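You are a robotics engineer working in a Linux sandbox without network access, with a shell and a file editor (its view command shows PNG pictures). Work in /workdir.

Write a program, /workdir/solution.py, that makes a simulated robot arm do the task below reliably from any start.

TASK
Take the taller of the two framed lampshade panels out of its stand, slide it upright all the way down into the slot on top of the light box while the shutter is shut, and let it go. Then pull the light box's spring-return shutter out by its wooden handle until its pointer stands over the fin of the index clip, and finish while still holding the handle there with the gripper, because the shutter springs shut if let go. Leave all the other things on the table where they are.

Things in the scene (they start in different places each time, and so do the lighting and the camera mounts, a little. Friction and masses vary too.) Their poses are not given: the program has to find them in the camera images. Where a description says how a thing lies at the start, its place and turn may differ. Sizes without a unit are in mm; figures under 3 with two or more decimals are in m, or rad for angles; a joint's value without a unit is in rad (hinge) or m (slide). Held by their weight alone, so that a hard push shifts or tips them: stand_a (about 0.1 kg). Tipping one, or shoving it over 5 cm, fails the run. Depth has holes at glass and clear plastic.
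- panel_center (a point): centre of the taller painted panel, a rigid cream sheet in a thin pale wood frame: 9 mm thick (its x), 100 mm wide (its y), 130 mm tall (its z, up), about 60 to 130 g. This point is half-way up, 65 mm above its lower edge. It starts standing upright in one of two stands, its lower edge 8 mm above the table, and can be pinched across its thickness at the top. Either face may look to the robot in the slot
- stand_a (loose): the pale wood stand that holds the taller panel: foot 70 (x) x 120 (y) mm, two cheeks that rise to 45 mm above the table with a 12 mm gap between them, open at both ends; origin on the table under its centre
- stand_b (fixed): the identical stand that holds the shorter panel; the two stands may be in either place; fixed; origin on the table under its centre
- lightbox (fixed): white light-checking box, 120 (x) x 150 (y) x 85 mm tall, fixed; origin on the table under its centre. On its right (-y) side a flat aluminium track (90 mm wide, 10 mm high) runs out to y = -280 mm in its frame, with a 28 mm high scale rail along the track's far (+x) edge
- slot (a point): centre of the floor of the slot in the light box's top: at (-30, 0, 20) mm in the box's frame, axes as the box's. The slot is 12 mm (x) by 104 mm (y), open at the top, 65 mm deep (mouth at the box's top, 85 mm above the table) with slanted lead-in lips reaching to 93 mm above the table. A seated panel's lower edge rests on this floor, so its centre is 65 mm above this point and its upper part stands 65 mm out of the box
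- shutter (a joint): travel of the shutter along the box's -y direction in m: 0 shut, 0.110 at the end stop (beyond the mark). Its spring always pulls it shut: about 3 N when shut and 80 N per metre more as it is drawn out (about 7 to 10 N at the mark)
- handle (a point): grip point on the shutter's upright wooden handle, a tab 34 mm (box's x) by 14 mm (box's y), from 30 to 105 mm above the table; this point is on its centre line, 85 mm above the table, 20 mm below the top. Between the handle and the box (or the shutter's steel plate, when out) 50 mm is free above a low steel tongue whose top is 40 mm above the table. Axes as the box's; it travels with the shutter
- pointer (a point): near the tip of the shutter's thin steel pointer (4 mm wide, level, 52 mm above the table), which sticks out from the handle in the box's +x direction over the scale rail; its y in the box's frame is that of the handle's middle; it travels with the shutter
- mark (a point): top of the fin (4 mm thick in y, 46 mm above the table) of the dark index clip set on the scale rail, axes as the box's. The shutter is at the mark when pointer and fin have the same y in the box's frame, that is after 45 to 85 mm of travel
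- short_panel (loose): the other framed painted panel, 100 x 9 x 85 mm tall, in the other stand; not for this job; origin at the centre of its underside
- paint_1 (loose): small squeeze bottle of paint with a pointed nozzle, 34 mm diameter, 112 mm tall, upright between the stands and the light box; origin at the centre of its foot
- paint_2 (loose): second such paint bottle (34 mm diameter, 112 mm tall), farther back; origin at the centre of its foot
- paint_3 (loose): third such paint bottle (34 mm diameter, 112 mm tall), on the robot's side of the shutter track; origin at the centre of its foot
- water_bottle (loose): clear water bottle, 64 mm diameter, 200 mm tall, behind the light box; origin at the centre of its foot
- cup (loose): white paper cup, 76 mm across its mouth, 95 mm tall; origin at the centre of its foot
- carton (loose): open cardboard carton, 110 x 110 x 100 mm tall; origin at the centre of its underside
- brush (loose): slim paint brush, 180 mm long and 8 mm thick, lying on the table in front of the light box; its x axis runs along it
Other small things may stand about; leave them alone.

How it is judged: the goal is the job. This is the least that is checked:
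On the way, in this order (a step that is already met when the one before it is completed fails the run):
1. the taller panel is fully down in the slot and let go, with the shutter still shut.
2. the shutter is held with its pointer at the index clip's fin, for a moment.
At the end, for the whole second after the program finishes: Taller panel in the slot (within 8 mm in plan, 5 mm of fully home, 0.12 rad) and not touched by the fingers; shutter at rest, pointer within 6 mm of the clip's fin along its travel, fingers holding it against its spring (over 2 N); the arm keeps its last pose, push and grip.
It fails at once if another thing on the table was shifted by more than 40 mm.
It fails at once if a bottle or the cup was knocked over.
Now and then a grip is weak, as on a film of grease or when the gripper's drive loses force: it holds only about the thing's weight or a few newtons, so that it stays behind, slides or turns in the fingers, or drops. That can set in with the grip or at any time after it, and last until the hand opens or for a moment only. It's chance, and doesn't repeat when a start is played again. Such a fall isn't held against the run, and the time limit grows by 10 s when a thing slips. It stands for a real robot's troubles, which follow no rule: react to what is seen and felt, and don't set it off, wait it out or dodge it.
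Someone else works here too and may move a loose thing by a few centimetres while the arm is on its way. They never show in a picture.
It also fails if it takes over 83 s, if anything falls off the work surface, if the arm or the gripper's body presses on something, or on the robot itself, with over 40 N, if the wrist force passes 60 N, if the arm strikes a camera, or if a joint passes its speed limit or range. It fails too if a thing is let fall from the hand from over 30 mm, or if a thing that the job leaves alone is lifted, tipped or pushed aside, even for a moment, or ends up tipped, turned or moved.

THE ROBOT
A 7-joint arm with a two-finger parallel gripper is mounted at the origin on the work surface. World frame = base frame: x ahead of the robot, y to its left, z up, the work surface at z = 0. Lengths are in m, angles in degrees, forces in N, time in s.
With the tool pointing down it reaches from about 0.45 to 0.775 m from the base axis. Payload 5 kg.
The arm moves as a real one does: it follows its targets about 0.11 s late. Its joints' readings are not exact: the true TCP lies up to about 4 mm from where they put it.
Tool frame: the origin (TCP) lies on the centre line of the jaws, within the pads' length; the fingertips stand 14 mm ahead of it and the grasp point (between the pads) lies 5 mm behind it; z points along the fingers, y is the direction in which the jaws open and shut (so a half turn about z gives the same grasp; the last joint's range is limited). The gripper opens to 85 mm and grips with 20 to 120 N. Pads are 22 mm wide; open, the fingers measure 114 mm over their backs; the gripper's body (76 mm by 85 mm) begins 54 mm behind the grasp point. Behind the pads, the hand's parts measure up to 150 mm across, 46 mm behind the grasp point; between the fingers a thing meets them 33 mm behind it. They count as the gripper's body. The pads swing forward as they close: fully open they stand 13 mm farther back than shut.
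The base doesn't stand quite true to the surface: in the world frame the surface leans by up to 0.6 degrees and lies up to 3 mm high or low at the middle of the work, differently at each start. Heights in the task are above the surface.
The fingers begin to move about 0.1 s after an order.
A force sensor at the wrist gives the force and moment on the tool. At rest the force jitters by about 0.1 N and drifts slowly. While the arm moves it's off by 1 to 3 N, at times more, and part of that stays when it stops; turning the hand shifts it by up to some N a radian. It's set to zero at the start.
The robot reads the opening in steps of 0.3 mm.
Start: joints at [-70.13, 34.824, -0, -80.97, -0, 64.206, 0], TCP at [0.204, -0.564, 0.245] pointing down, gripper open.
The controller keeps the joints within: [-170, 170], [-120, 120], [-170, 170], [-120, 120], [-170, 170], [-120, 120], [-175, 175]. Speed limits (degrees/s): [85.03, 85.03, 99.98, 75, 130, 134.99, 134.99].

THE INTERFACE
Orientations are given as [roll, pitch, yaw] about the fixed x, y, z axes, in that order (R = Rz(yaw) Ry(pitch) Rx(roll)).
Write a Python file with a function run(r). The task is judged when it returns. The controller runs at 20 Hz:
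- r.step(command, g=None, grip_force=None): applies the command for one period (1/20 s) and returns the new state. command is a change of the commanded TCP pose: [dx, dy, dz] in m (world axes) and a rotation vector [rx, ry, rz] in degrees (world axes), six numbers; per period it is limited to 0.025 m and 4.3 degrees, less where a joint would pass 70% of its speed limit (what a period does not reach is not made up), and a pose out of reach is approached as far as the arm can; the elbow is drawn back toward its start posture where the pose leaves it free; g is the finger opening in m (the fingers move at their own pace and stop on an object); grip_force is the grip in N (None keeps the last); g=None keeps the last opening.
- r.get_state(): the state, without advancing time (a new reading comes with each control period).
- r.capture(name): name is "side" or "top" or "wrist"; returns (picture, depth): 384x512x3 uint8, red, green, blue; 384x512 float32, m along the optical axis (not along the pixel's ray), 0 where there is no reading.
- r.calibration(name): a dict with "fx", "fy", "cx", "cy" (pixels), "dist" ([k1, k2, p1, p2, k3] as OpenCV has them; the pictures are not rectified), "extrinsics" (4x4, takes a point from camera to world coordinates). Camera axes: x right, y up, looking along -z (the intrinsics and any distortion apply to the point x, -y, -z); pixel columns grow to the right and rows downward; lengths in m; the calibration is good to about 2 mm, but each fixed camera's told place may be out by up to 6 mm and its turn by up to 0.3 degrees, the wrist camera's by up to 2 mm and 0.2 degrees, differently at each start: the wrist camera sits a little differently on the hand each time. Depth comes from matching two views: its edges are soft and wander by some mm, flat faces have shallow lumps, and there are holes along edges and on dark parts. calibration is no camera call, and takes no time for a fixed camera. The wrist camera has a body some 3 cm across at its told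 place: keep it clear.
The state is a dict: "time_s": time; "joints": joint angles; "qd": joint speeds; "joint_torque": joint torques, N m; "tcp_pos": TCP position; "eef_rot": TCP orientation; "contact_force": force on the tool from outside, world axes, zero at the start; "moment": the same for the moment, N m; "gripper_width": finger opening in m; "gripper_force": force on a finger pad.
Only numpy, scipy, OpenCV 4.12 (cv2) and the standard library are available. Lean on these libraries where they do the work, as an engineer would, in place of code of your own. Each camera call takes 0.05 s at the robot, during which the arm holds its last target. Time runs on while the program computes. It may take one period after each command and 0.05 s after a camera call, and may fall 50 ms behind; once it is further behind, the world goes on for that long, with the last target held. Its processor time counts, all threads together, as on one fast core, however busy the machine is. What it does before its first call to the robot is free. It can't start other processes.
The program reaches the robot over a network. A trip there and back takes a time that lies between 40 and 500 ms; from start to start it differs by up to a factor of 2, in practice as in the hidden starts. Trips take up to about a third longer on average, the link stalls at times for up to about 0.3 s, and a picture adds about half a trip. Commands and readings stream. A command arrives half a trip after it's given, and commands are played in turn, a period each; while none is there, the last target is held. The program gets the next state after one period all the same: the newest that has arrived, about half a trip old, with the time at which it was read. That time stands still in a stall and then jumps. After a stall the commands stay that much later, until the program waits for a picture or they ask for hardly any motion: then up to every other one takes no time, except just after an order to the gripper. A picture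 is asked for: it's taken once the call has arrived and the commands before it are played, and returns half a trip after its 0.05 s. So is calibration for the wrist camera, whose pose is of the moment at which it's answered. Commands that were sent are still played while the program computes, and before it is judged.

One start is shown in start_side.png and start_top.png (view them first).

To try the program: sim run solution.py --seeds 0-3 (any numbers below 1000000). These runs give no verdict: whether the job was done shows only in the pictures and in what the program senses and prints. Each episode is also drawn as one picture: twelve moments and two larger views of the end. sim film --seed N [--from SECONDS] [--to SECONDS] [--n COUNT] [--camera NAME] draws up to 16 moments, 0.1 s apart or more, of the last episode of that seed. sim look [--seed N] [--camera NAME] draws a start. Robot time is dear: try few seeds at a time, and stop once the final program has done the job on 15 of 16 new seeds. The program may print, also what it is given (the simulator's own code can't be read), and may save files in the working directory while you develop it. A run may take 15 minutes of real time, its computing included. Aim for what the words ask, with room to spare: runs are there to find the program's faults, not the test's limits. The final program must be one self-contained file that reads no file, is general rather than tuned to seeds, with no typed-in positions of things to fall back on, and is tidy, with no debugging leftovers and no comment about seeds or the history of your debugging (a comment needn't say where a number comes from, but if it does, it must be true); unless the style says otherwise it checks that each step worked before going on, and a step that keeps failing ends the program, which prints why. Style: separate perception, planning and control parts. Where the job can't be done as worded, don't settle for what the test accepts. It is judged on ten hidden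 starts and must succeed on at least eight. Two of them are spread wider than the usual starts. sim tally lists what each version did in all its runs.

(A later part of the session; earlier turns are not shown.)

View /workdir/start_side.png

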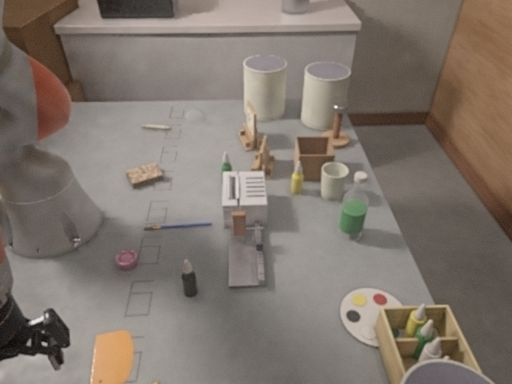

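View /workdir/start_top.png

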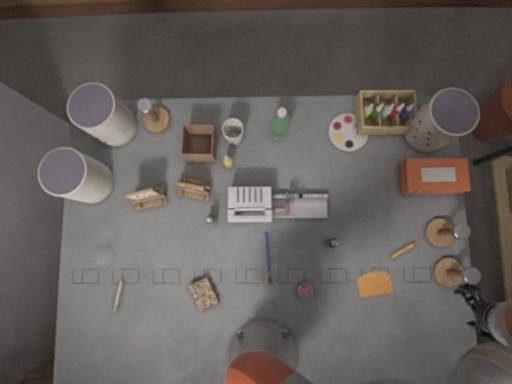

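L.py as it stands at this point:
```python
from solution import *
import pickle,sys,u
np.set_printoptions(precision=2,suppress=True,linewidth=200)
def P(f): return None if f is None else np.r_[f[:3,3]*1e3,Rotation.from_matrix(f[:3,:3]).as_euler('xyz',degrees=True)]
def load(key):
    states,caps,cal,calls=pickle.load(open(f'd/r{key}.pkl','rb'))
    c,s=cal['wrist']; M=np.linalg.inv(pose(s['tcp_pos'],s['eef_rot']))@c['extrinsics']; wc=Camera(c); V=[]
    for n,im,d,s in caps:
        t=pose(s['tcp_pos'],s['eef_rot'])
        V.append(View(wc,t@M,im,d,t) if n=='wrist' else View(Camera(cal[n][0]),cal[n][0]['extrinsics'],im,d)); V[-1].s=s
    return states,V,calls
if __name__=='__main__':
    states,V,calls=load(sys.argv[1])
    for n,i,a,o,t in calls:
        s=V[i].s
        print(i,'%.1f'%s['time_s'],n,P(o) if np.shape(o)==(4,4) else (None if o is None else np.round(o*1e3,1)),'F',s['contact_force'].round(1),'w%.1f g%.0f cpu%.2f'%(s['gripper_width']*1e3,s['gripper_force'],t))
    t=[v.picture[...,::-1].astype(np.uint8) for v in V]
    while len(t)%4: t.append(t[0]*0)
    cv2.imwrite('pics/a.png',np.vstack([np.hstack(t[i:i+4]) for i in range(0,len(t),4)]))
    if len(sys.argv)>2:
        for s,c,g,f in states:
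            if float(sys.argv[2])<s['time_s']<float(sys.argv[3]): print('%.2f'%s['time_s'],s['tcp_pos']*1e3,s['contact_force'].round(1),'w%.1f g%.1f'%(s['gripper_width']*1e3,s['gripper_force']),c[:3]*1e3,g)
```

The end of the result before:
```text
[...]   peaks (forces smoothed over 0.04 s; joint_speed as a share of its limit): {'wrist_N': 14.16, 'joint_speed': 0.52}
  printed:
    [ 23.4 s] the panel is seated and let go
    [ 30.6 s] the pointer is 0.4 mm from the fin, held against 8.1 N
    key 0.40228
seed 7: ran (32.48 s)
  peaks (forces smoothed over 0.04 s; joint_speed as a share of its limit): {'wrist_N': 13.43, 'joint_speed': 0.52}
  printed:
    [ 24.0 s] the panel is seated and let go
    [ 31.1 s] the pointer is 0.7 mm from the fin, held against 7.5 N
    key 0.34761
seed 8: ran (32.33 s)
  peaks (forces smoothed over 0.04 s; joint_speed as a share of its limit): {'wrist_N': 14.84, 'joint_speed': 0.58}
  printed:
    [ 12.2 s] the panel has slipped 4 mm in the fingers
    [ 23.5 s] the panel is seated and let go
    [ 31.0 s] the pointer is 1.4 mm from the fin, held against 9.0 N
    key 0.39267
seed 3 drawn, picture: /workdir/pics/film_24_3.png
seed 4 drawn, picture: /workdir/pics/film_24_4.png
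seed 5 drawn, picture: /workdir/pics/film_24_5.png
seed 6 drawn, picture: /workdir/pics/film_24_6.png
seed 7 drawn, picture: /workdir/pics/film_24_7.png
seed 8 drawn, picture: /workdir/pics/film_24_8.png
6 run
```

```bash
cd /workdir; python3 L.py 0.36476;  python3 L.py 0.39267 7 22 | awk 'NR<20 || NR%3==0'
```

View /workdir/pics/a.png

```text
0 0.3 find_box [575.55 -10.28   3.68  -0.19   0.42  -9.69] F [-0.  -0.  -0.1] w85.5 g0 cpu0.02
0 0.2 find_box [536.84 -51.69   7.32  -0.08   0.14   4.26] F [ 0.1 -0.1 -0.1] w85.5 g0 cpu0.03
Traceback (most recent call last):
  File "/workdir/L.py", line 16, in <module>
    print(i,'%.1f'%s['time_s'],n,P(o) if np.shape(o)==(4,4) else (None if o is None else np.round(o*1e3,1)),'F',s['contact_force'].round(1),'w%.1f g%.0f cpu%.2f'%(s['gripper_width']*1e3,s['gripper_force'],t))
                                                                                                  ~^~~~
TypeError: can't multiply sequence by non-int of type 'float'
Traceback (most recent call last):
  File "/workdir/L.py", line 16, in <module>
    print(i,'%.1f'%s['time_s'],n,P(o) if np.shape(o)==(4,4) else (None if o is None else np.round(o*1e3,1)),'F',s['contact_force'].round(1),'w%.1f g%.0f cpu%.2f'%(s['gripper_width']*1e3,s['gripper_force'],t))
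                                                                                                  ~^~~~
TypeError: can't multiply sequence by non-int of type 'float'
```

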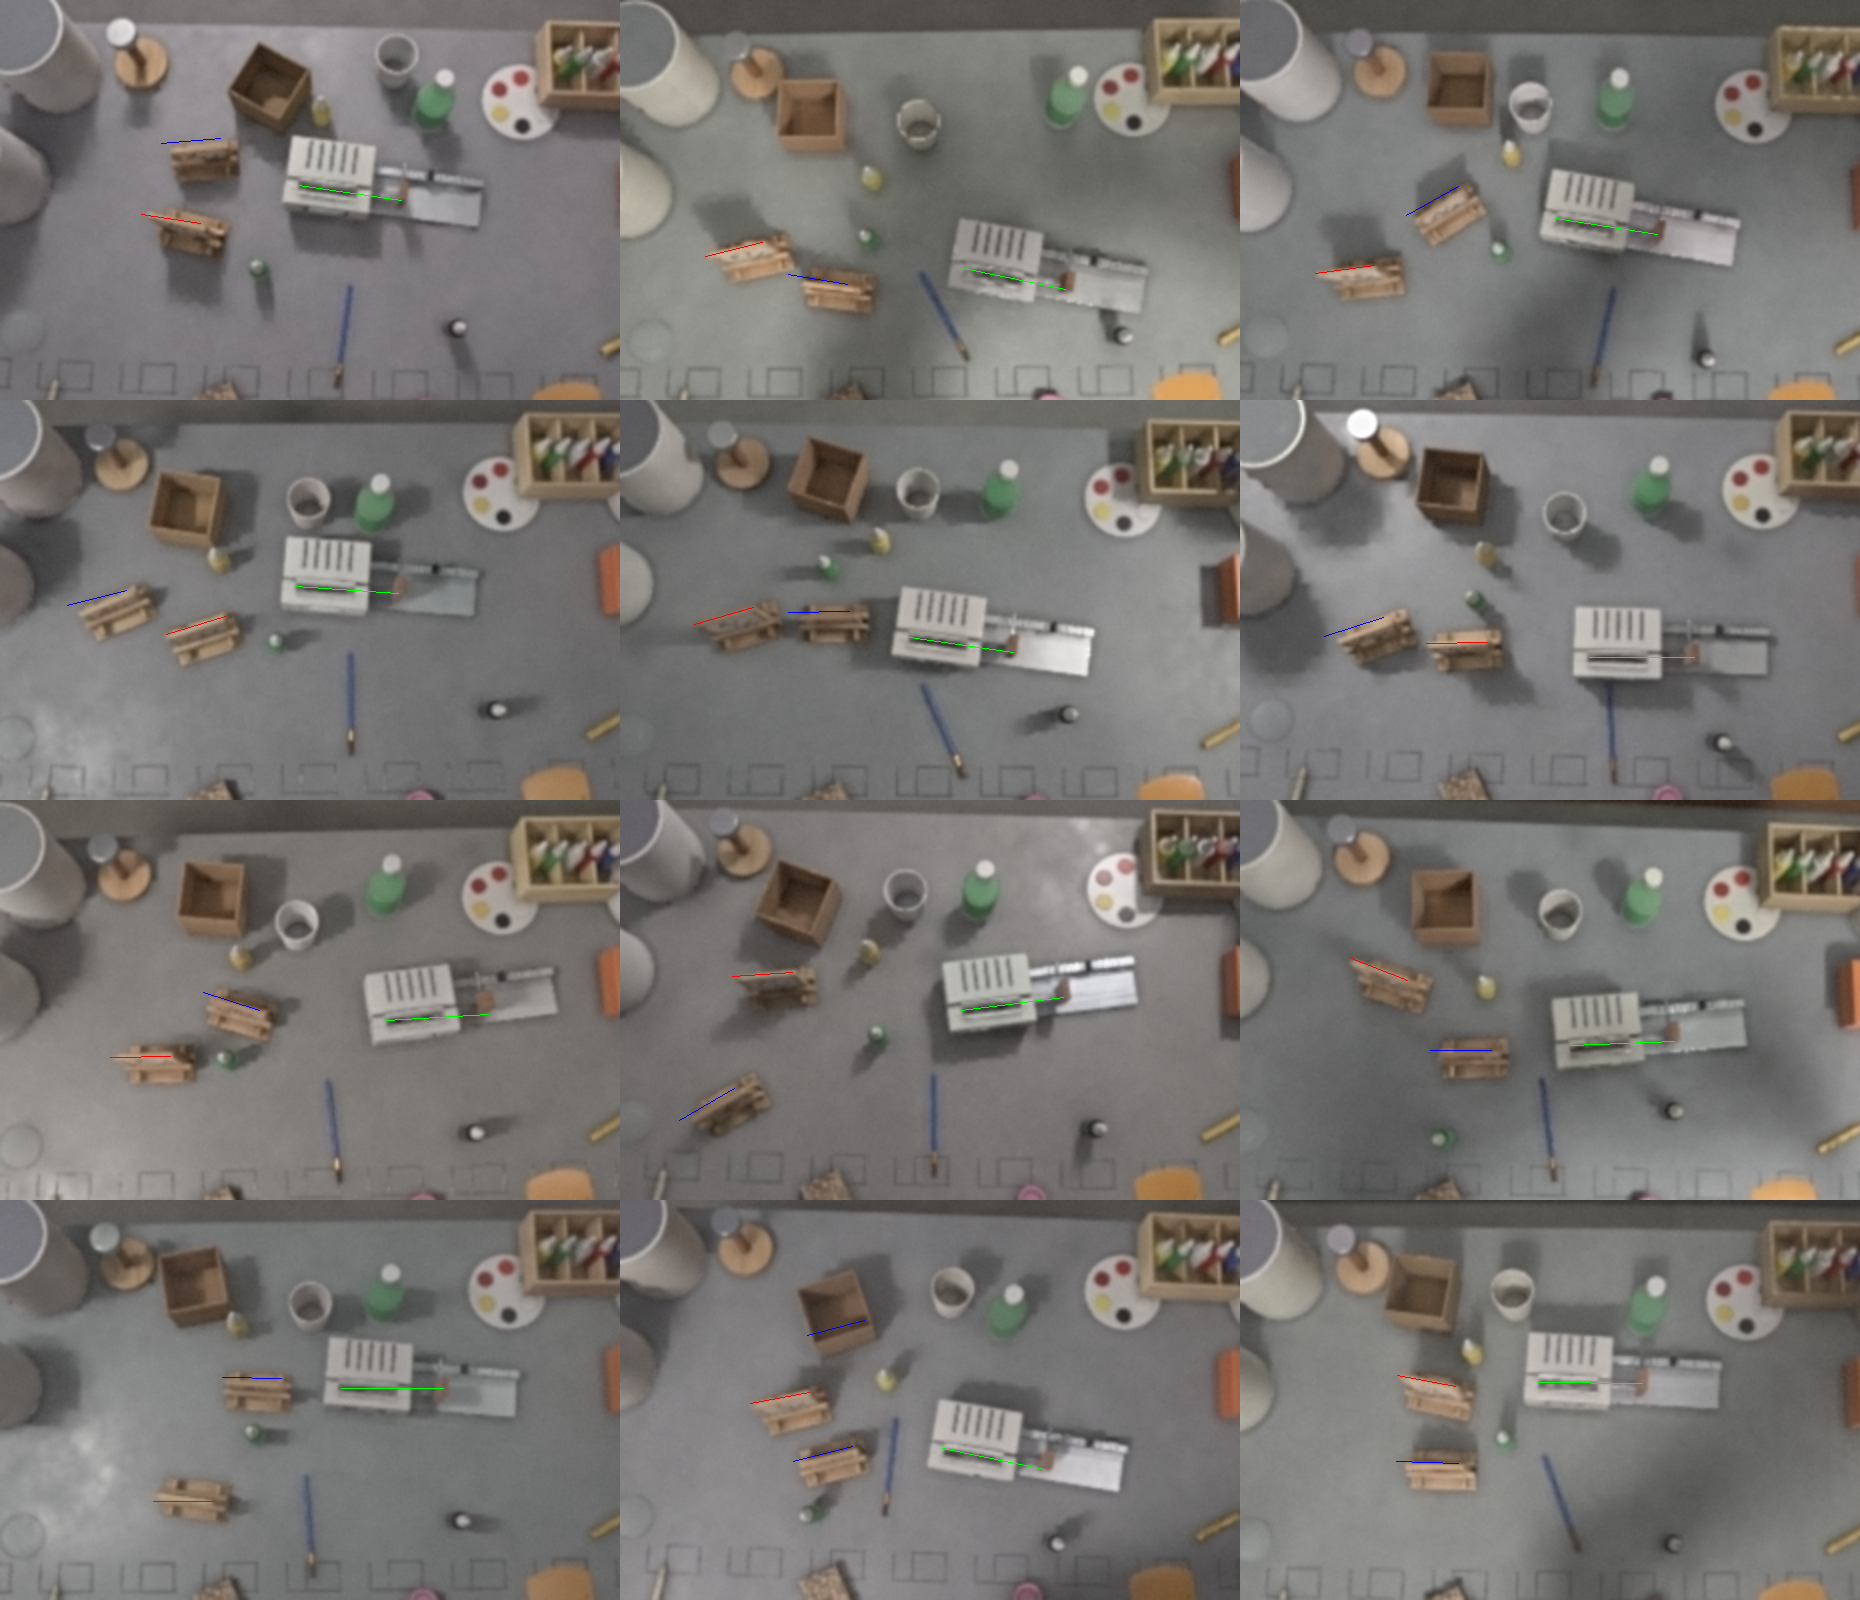

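```bash
cd /workdir; sed -i "s/^        s=V\[i\].s/        s=V[i].s\n        if n=='find_stands': o=o[0]/" L.py; python3 L.py 0.36476;  python3 L.py 0.39267 7 22 | awk 'NR<20 || NR%3==0'
```

View /workdir/pics/a.png

```text
0 0.3 find_box [575.55 -10.28   3.68  -0.19   0.42  -9.69] F [-0.  -0.  -0.1] w85.5 g0 cpu0.02
0 0.3 find_stands [ 452.5   392.15  141.85 -179.54    0.03  100.21] F [-0.  -0.  -0.1] w85.5 g0 cpu0.10
1 3.5 find_box [579.68 -10.4    3.24  -0.29   0.16  -9.56] F [0.  0.6 0. ] w85.0 g0 cpu0.02
1 3.5 refine_box [577.67 -12.29   3.69  -0.29   0.16  -9.35] F [0.  0.6 0. ] w85.0 g0 cpu0.04
2 5.8 find_panel [ 457.45  388.7   141.32 -179.88    0.15   96.54] F [ 0.   0.3 -0.1] w37.9 g0 cpu0.02
3 6.9 find_panel [ 457.15  388.95  141.57 -179.87    0.15   96.8 ] F [0.1 0.2 0. ] w37.9 g0 cpu0.02
4 9.7 find_held_panel [ -1.02  -0.75 -22.83   0.     0.16   0.  ] F [-0.   0.2 -0.7] w8.6 g25 cpu0.03
5 12.6 find_held_panel [ -1.16   0.63 -22.76   0.     0.38   0.  ] F [-0.2  0.8 -0.7] w8.6 g25 cpu0.03
5 12.6 refine_box [577.81 -12.17   3.27  -0.29   0.16  -9.21] F [-0.2  0.8 -0.7] w8.6 g25 cpu0.04
6 13.9 find_held_panel [ -1.07   0.63 -22.79   0.     0.32   0.  ] F [-0.1  0.6 -0.8] w8.6 g25 cpu0.04
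6 13.9 refine_box [577.79 -12.56   5.2   -0.29   0.16  -9.33] F [-0.1  0.6 -0.8] w8.6 g25 cpu0.06
7 22.9 find_held_panel [ -0.98   0.5  -22.81   0.     0.24   0.  ] F [-0.2  0.6  0.3] w8.6 g25 cpu0.04
8 24.7 find_panel [ 548.85   -8.2   153.5  -179.85    0.31   80.57] F [-0.3  0.7 -0.1] w37.9 g0 cpu0.04
9 27.2 find_handle [ -16.6 -130.8] F [ 1.  -0.3  0.1] w37.9 g0 cpu0.04
9 27.2 find_clip -200.0 F [ 1.  -0.3  0.1] w37.9 g0 cpu0.02
10 32.2 find_pointer -199.9 F [-6.3  9.9  9. ] w13.5 g38 cpu0.01
0 0.2 find_box [536.84 -51.69   7.32  -0.08   0.14   4.26] F [ 0.1 -0.1 -0.1] w85.5 g0 cpu0.03
0 0.2 find_stands [ 617.64  318.51  144.57 -179.9     0.13   69.92] F [ 0.1 -0.1 -0.1] w85.5 g0 cpu0.15
1 3.3 find_box [536.12 -49.62   2.76  -0.2    0.24   6.26] F [-0.3  0.4 -0. ] w85.0 g0 cpu0.02
1 3.3 refine_box [535.35 -51.68   2.03  -0.2    0.24   6.89] F [-0.3  0.4 -0. ] w85.0 g0 cpu0.04
2 5.4 find_panel [ 616.69  316.82  140.4  -179.92    0.19   73.97] F [-0.8  1.  -0. ] w37.9 g0 cpu0.04
3 6.5 find_panel [ 617.11  317.41  140.5  -179.93    0.21   73.77] F [-0.7  1.1  0.1] w37.9 g0 cpu0.04
4 9.2 find_held_panel [ -1.39   0.   -22.75   0.     0.28   0.  ] F [-0.7  1.1 -0.9] w8.6 g24 cpu0.05
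5 12.2 find_held_panel [ -1.32   0.   -18.71   0.     0.21   0.  ] F [-0.3  0.4 -1. ] w8.6 g27 cpu0.05
5 12.2 refine_box [535.36 -51.94   2.32  -0.2    0.24   6.93] F [-0.3  0.4 -1. ] w8.6 g27 cpu0.06
6 13.4 find_held_panel [ -1.77  -0.12 -18.67   0.     0.45   0.  ] F [-0.3  0.5 -1. ] w8.6 g27 cpu0.04
6 13.4 refine_box [535.57 -51.8    3.36  -0.2    0.24   6.77] F [-0.3  0.5 -1. ] w8.6 g27 cpu0.04
7 21.8 find_held_panel [ -1.7   -0.37 -18.66   0.     0.48   0.  ] F [-0.7  0.8  1.3] w8.6 g27 cpu0.04
8 23.5 find_panel [ 506.03  -56.27  152.57 -179.77    0.21   96.63] F [-0.4  0.4 -0.2] w37.9 g0 cpu0.04
9 26.0 find_handle [ -17.3 -130.9] F [2.2 0.4 0.3] w37.9 g0 cpu0.02
9 26.0 find_clip -199.7 F [2.2 0.4 0.3] w37.9 g0 cpu0.02
10 31.0 find_pointer -198.3 F [-5.6  8.3  8.8] w13.5 g38 cpu0.02
7.03 [616.89 316.95 162.53] [-0.5  1.7  0.3] w37.9 g0.0 [ 0.02  0.03 -3.67] None
7.09 [616.88 317.03 158.97] [-0.8  1.4  0.1] w37.9 g0.0 [ 0.02  0.03 -3.73] None
7.13 [616.89 317.02 156.2 ] [-0.6  1.4  0.4] w37.9 g0.0 [ 0.02  0.03 -3.73] None
7.24 [616.91 317.13 148.46] [-0.8  0.7 -0.2] w37.9 g0.0 [ 0.02  0.03 -3.55] None
7.39 [617.   317.17 137.43] [-1.3  0.7 -0.8] w37.9 g0.0 [ 0.02  0.02 -2.8 ] None
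7.53 [617.   317.27 128.01] [-0.6  1.1  0.6] w37.9 g0.0 [ 0.01  0.01 -1.51] None
7.68 [617.03 317.33 120.71] [-0.8  1.  -0.3] w37.9 g0.0 [0. 0. 0.] 0.0
7.83 [617.01 317.34 117.72] [-0.8  1.1 -0. ] w37.9 g0.0 [0. 0. 0.] None
7.99 [617.07 317.29 117.47] [-0.6  1.1  0.1] w17.2 g0.0 [0. 0. 0.] None
8.13 [617.14 317.28 117.49] [-0.6  1.   0.9] w8.6 g23.8 [0. 0. 0.] None
8.39 [617.1  317.36 117.53] [-0.6  1.   0.8] w8.6 g23.8 [0.   0.   1.52] None
8.54 [616.98 317.27 118.24] [-0.8  1.3 -1.5] w8.6 g23.6 [0.01 0.01 2.96] None
8.69 [617.   317.33 124.26] [-0.3  1.  -1.2] w8.6 g23.6 [0.   0.01 2.24] None
8.85 [617.11 317.39 133.03] [-0.6  1.2 -0.9] w8.6 g23.6 [0. 0. 0.] None
9.00 [617.18 317.38 137.16] [-0.5  1.  -0.5] w8.6 g23.6 [0. 0. 0.] None
9.34 [617.06 317.45 137.41] [-0.6  1.  -1. ] w8.6 g23.6 [0.01 0.01 3.59] None
9.49 [616.97 317.35 139.77] [-1.2  1.7 -2.9] w8.6 g23.6 [0.02 0.03 8.7 ] None
9.65 [616.98 317.43 157.62] [-1.1  0.5 -2.3] w8.6 g23.6 [ 0.02  0.04 11.03] None
9.80 [617.17 317.56 185.19] [-0.3  0.8 -1. ] w8.6 g23.6 [ 0.02  0.03 10.56] None
9.95 [617.39 317.7  217.82] [0.  1.4 0.3] w8.6 g23.6 [0.02 0.02 7.31] None
10.10 [617.48 317.8  246.33] [-0.7  1.   0.3] w8.6 g23.6 [0.   0.   1.27] None
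10.25 [617.53 317.88 262.14] [0.1 1.6 0.9] w8.6 g23.6 [-1.49 -5.04  0.  ] None
10.40 [615.72 312.56 264.16] [-0.2  3.8 -0.7] w8.6 g23.6 [-2.95 -9.96  0.  ] None
10.55 [609.75 292.06 264.25] [-0.6  2.8 -1.4] w8.6 g23.6 [ -4.05 -13.65   0.  ] None
10.70 [599.9  258.2  264.34] [-0.6  2.5 -0.5] w8.6 g23.5 [ -4.78 -16.11   0.  ] None
10.85 [587.13 214.52 264.4 ] [-1.4  2.1 -1.3] w8.6 g23.5 [ -5.14 -17.34   0.  ] None
11.00 [572.47 164.79 264.44] [-0.4  1.6 -0.7] w8.9 g8.4 [ -5.14 -17.34   0.  ] None
11.02 [570.76 159.05 264.44] [ 0.   1.5 -1.6] w8.9 g8.1 [ -4.78 -16.11   0.  ] None
11.30 [552.07  96.67 264.51] [-0.7  0.2 -0.7] w8.6 g26.5 [ -4.05 -13.65   0.  ] None
11.45 [544.59  71.97 264.3 ] [ 0.   2.3 -1.2] w8.6 g26.5 [-2.95 -9.96  0.  ] None
11.60 [531.1   25.65 264.39] [0.2 0.4 0.2] w8.6 g26.5 [-1.49 -5.04  0.  ] None
11.75 [519.33 -13.71 264.41] [-0.2 -0.3 -0.3] w8.6 g26.5 [0. 0. 0.] None
11.89 [511.36 -40.33 264.41] [-0.5 -1.5 -0.4] w8.6 g26.5 [0. 0. 0.] None
12.32 [506.7  -55.52 264.34] [-0.4  0.5 -0.9] w8.6 g26.5 [-0.01 -0.02 -2.15] None
12.48 [506.75 -55.52 262.9 ] [0.1 0.5 0.5] w8.6 g26.5 [-0.02 -0.04 -4.91] None
12.63 [506.76 -55.6  253.3 ] [-0.5  0.6 -0.2] w8.6 g26.5 [-0.02 -0.05 -5.6 ] None
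12.78 [506.67 -55.72 238.62] [-0.4  0.7 -0.6] w8.6 g26.5 [-0.02 -0.04 -4.22] None
12.93 [506.52 -55.93 222.95] [ 0.4  0.5 -2.2] w8.6 g26.5 [-0.   -0.01 -0.77] None
13.07 [506.43 -55.98 213.32] [-0.1  0.2 -1.9] w8.6 g26.5 [0. 0. 0.] None
13.43 [506.49 -55.93 211.68] [-0.3  0.5 -1. ] w8.6 g26.5 [ 0.02 -0.02  0.17] None
13.57 [506.52 -56.01 211.8 ] [-0.3  0.6 -1. ] w8.6 g26.5 [ 0.02 -0.02  0.17] None
13.72 [506.61 -56.1  212.55] [-0.4  0.4 -1. ] w8.6 g26.5 [-0.   -0.   -0.13] None
13.88 [506.66 -56.14 212.63] [-0.3  0.5 -0.9] w8.6 g26.5 [-0.   -0.   -0.26] None
14.03 [506.66 -56.14 212.13] [-0.2  0.7 -0.8] w8.6 g26.5 [-0.   -0.   -0.37] None
14.18 [506.62 -56.15 211.22] [-0.3  0.5 -0.9] w8.6 g26.5 [-0.   -0.   -0.46] None
14.32 [506.64 -56.1  210.05] [-0.1  0.6 -0.7] w8.6 g26.5 [-0.   -0.   -0.52] None
14.47 [506.61 -56.17 208.56] [-0.1  0.6 -0.9] w8.6 g26.5 [-0.   -0.   -0.57] None
14.62 [506.61 -56.13 206.95] [-0.2  0.4 -1. ] w8.6 g26.5 [-0.  -0.  -0.6] None
14.75 [506.62 -56.15 205.53] [-0.2  0.5 -1.2] w8.6 g26.5 [-0.  -0.  -0.6] None
14.93 [506.58 -56.15 203.64] [-0.3  0.4 -1.1] w8.6 g26.5 [-0.   -0.   -0.58] None
15.07 [506.61 -56.19 202.33] [-0.2  0.5 -1. ] w8.6 g26.5 [-0.   -0.   -0.54] None
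15.22 [506.56 -56.16 200.6 ] [-0.3  0.4 -1.1] w8.6 g26.5 [-0.   -0.   -0.48] None
15.38 [506.58 -56.16 198.96] [-0.4  0.6 -1. ] w8.6 g26.5 [-0.  -0.  -0.4] None
15.52 [506.54 -56.19 197.57] [-0.3  0.6 -0.6] w8.6 g26.5 [-0.  -0.  -0.3] None
15.67 [506.56 -56.19 196.38] [-0.1  0.4 -0.8] w8.6 g26.5 [-0.   -0.   -0.17] None
15.82 [506.58 -56.2  195.43] [-0.3  0.3 -0.9] w8.6 g26.5 [-0.   -0.   -0.03] None
15.97 [506.57 -56.16 194.87] [-0.3  0.4 -1.1] w8.6 g26.5 [0. 0. 0.] None
16.23 [506.56 -56.17 194.76] [-0.2  0.4 -1. ] w8.6 g26.5 [-0.   -0.   -0.11] None
16.38 [506.58 -56.19 194.74] [-0.2  0.5 -0.7] w8.6 g26.5 [-0.   -0.   -0.72] None
16.52 [506.59 -56.21 193.69] [-0.3  0.6 -0.9] w8.6 g26.5 [-0.   -0.   -1.22] None
16.68 [506.59 -56.19 190.82] [-0.3  0.4 -0.6] w8.6 g26.5 [-0.01 -0.01 -1.62] None
16.82 [506.56 -56.22 186.94] [-0.3  0.4 -0.7] w8.6 g26.5 [-0.01 -0.01 -1.91] None
16.98 [506.54 -56.24 181.46] [-0.2  0.4 -0.7] w8.6 g26.5 [-0.01 -0.01 -2.1 ] None
17.13 [506.51 -56.29 175.49] [ 0.1  1.  -0.5] w8.6 g26.5 [-0.01 -0.01 -2.19] None
17.28 [506.45 -56.32 169.06] [-0.2  0.4 -0.7] w8.6 g26.5 [-0.01 -0.01 -2.17] None
17.43 [506.46 -56.32 162.53] [ 0.1  0.5 -0.6] w8.6 g26.5 [-0.01 -0.01 -2.05] None
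17.58 [506.4  -56.38 156.16] [-0.8  0.3 -0.8] w8.6 g26.5 [-0.01 -0.01 -1.82] None
17.60 [506.43 -56.34 155.48] [-0.7  0.2 -1. ] w8.6 g26.5 [-0.01 -0.01 -1.49] None
17.88 [506.38 -56.35 148.31] [-0.6  0.7 -0.5] w8.6 g26.5 [-0.   -0.   -1.06] None
18.03 [506.35 -56.39 144.17] [-0.3  0.5 -0.9] w8.6 g26.5 [-0.   -0.   -0.53] None
18.18 [506.36 -56.43 140.71] [-0.2  0.5 -0.6] w8.6 g26.5 [0. 0. 0.] None
18.33 [506.34 -56.42 138.36] [-0.2  0.5 -1.1] w8.6 g26.5 [0. 0. 0.] None
18.59 [506.35 -56.46 137.78] [-0.2  0.4 -0.9] w8.6 g26.5 [-0.   -0.   -0.07] None
18.74 [506.38 -56.42 137.68] [-0.3  0.5 -0.9] w8.6 g26.5 [-0.   -0.   -0.07] None
18.89 [506.4  -56.39 137.47] [-0.2  0.5 -0.9] w8.6 g26.5 [-0.   -0.   -0.07] None
19.03 [506.34 -56.45 137.24] [-0.3  0.4 -0.8] w8.6 g26.5 [-0.   -0.   -0.07] None
19.19 [506.3  -56.45 137.  ] [-0.2  0.5 -0.9] w8.6 g26.5 [-0.   -0.   -0.07] None
19.33 [506.34 -56.44 136.8 ] [-0.1  0.3 -1. ] w8.6 g26.5 [-0.   -0.   -0.07] None
19.49 [506.32 -56.44 136.54] [-0.3  0.6 -0.9] w8.6 g26.5 [-0.   -0.   -0.07] None
19.64 [506.37 -56.42 136.35] [-0.2  0.5 -0.8] w8.6 g26.5 [-0.   -0.   -0.07] None
19.79 [506.32 -56.44 136.11] [-0.4  0.4 -0.9] w8.6 g26.5 [-0.   -0.   -0.07] None
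19.94 [506.33 -56.46 135.89] [-0.4  0.5 -0.9] w8.6 g26.5 [-0.   -0.   -0.07] None
20.09 [506.33 -56.4  135.63] [-0.4  0.5 -0.7] w8.6 g26.5 [-0.   -0.   -0.07] None
20.23 [506.35 -56.46 135.46] [-0.4  0.4 -0.9] w8.6 g26.5 [-0.   -0.   -0.07] None
20.39 [506.32 -56.44 135.22] [-0.4  0.3 -1. ] w8.6 g26.5 [-0.   -0.   -0.07] None
20.54 [506.34 -56.44 135.  ] [-0.4  0.4 -0.9] w8.6 g26.5 [-0.   -0.   -0.07] None
20.69 [506.33 -56.42 134.76] [-0.3  0.5 -1. ] w8.6 g26.5 [-0.   -0.   -0.07] None
20.84 [506.35 -56.47 134.54] [-0.4  0.4 -0.9] w8.6 g26.5 [-0.   -0.   -0.07] None
20.99 [506.32 -56.47 134.34] [-0.5  0.4 -0.8] w8.6 g26.5 [-0.   -0.   -0.07] None
21.14 [506.32 -56.42 134.1 ] [-0.3  0.3 -0.9] w8.6 g26.5 [-0.   -0.   -0.07] None
21.29 [506.35 -56.44 133.91] [-0.7  1.2  2.5] w8.6 g27.0 [-0.   -0.   -0.07] None
21.44 [506.42 -56.33 133.81] [-1.3  2.4  7.5] w8.6 g27.8 [0. 0. 0.] None
21.59 [506.37 -56.36 133.91] [-0.7  0.8  1.3] w8.6 g26.9 [0. 0. 0.] None
21.94 [506.39 -56.43 133.92] [-0.7  0.8  1.3] w8.6 g26.9 [0. 0. 0.] None
```

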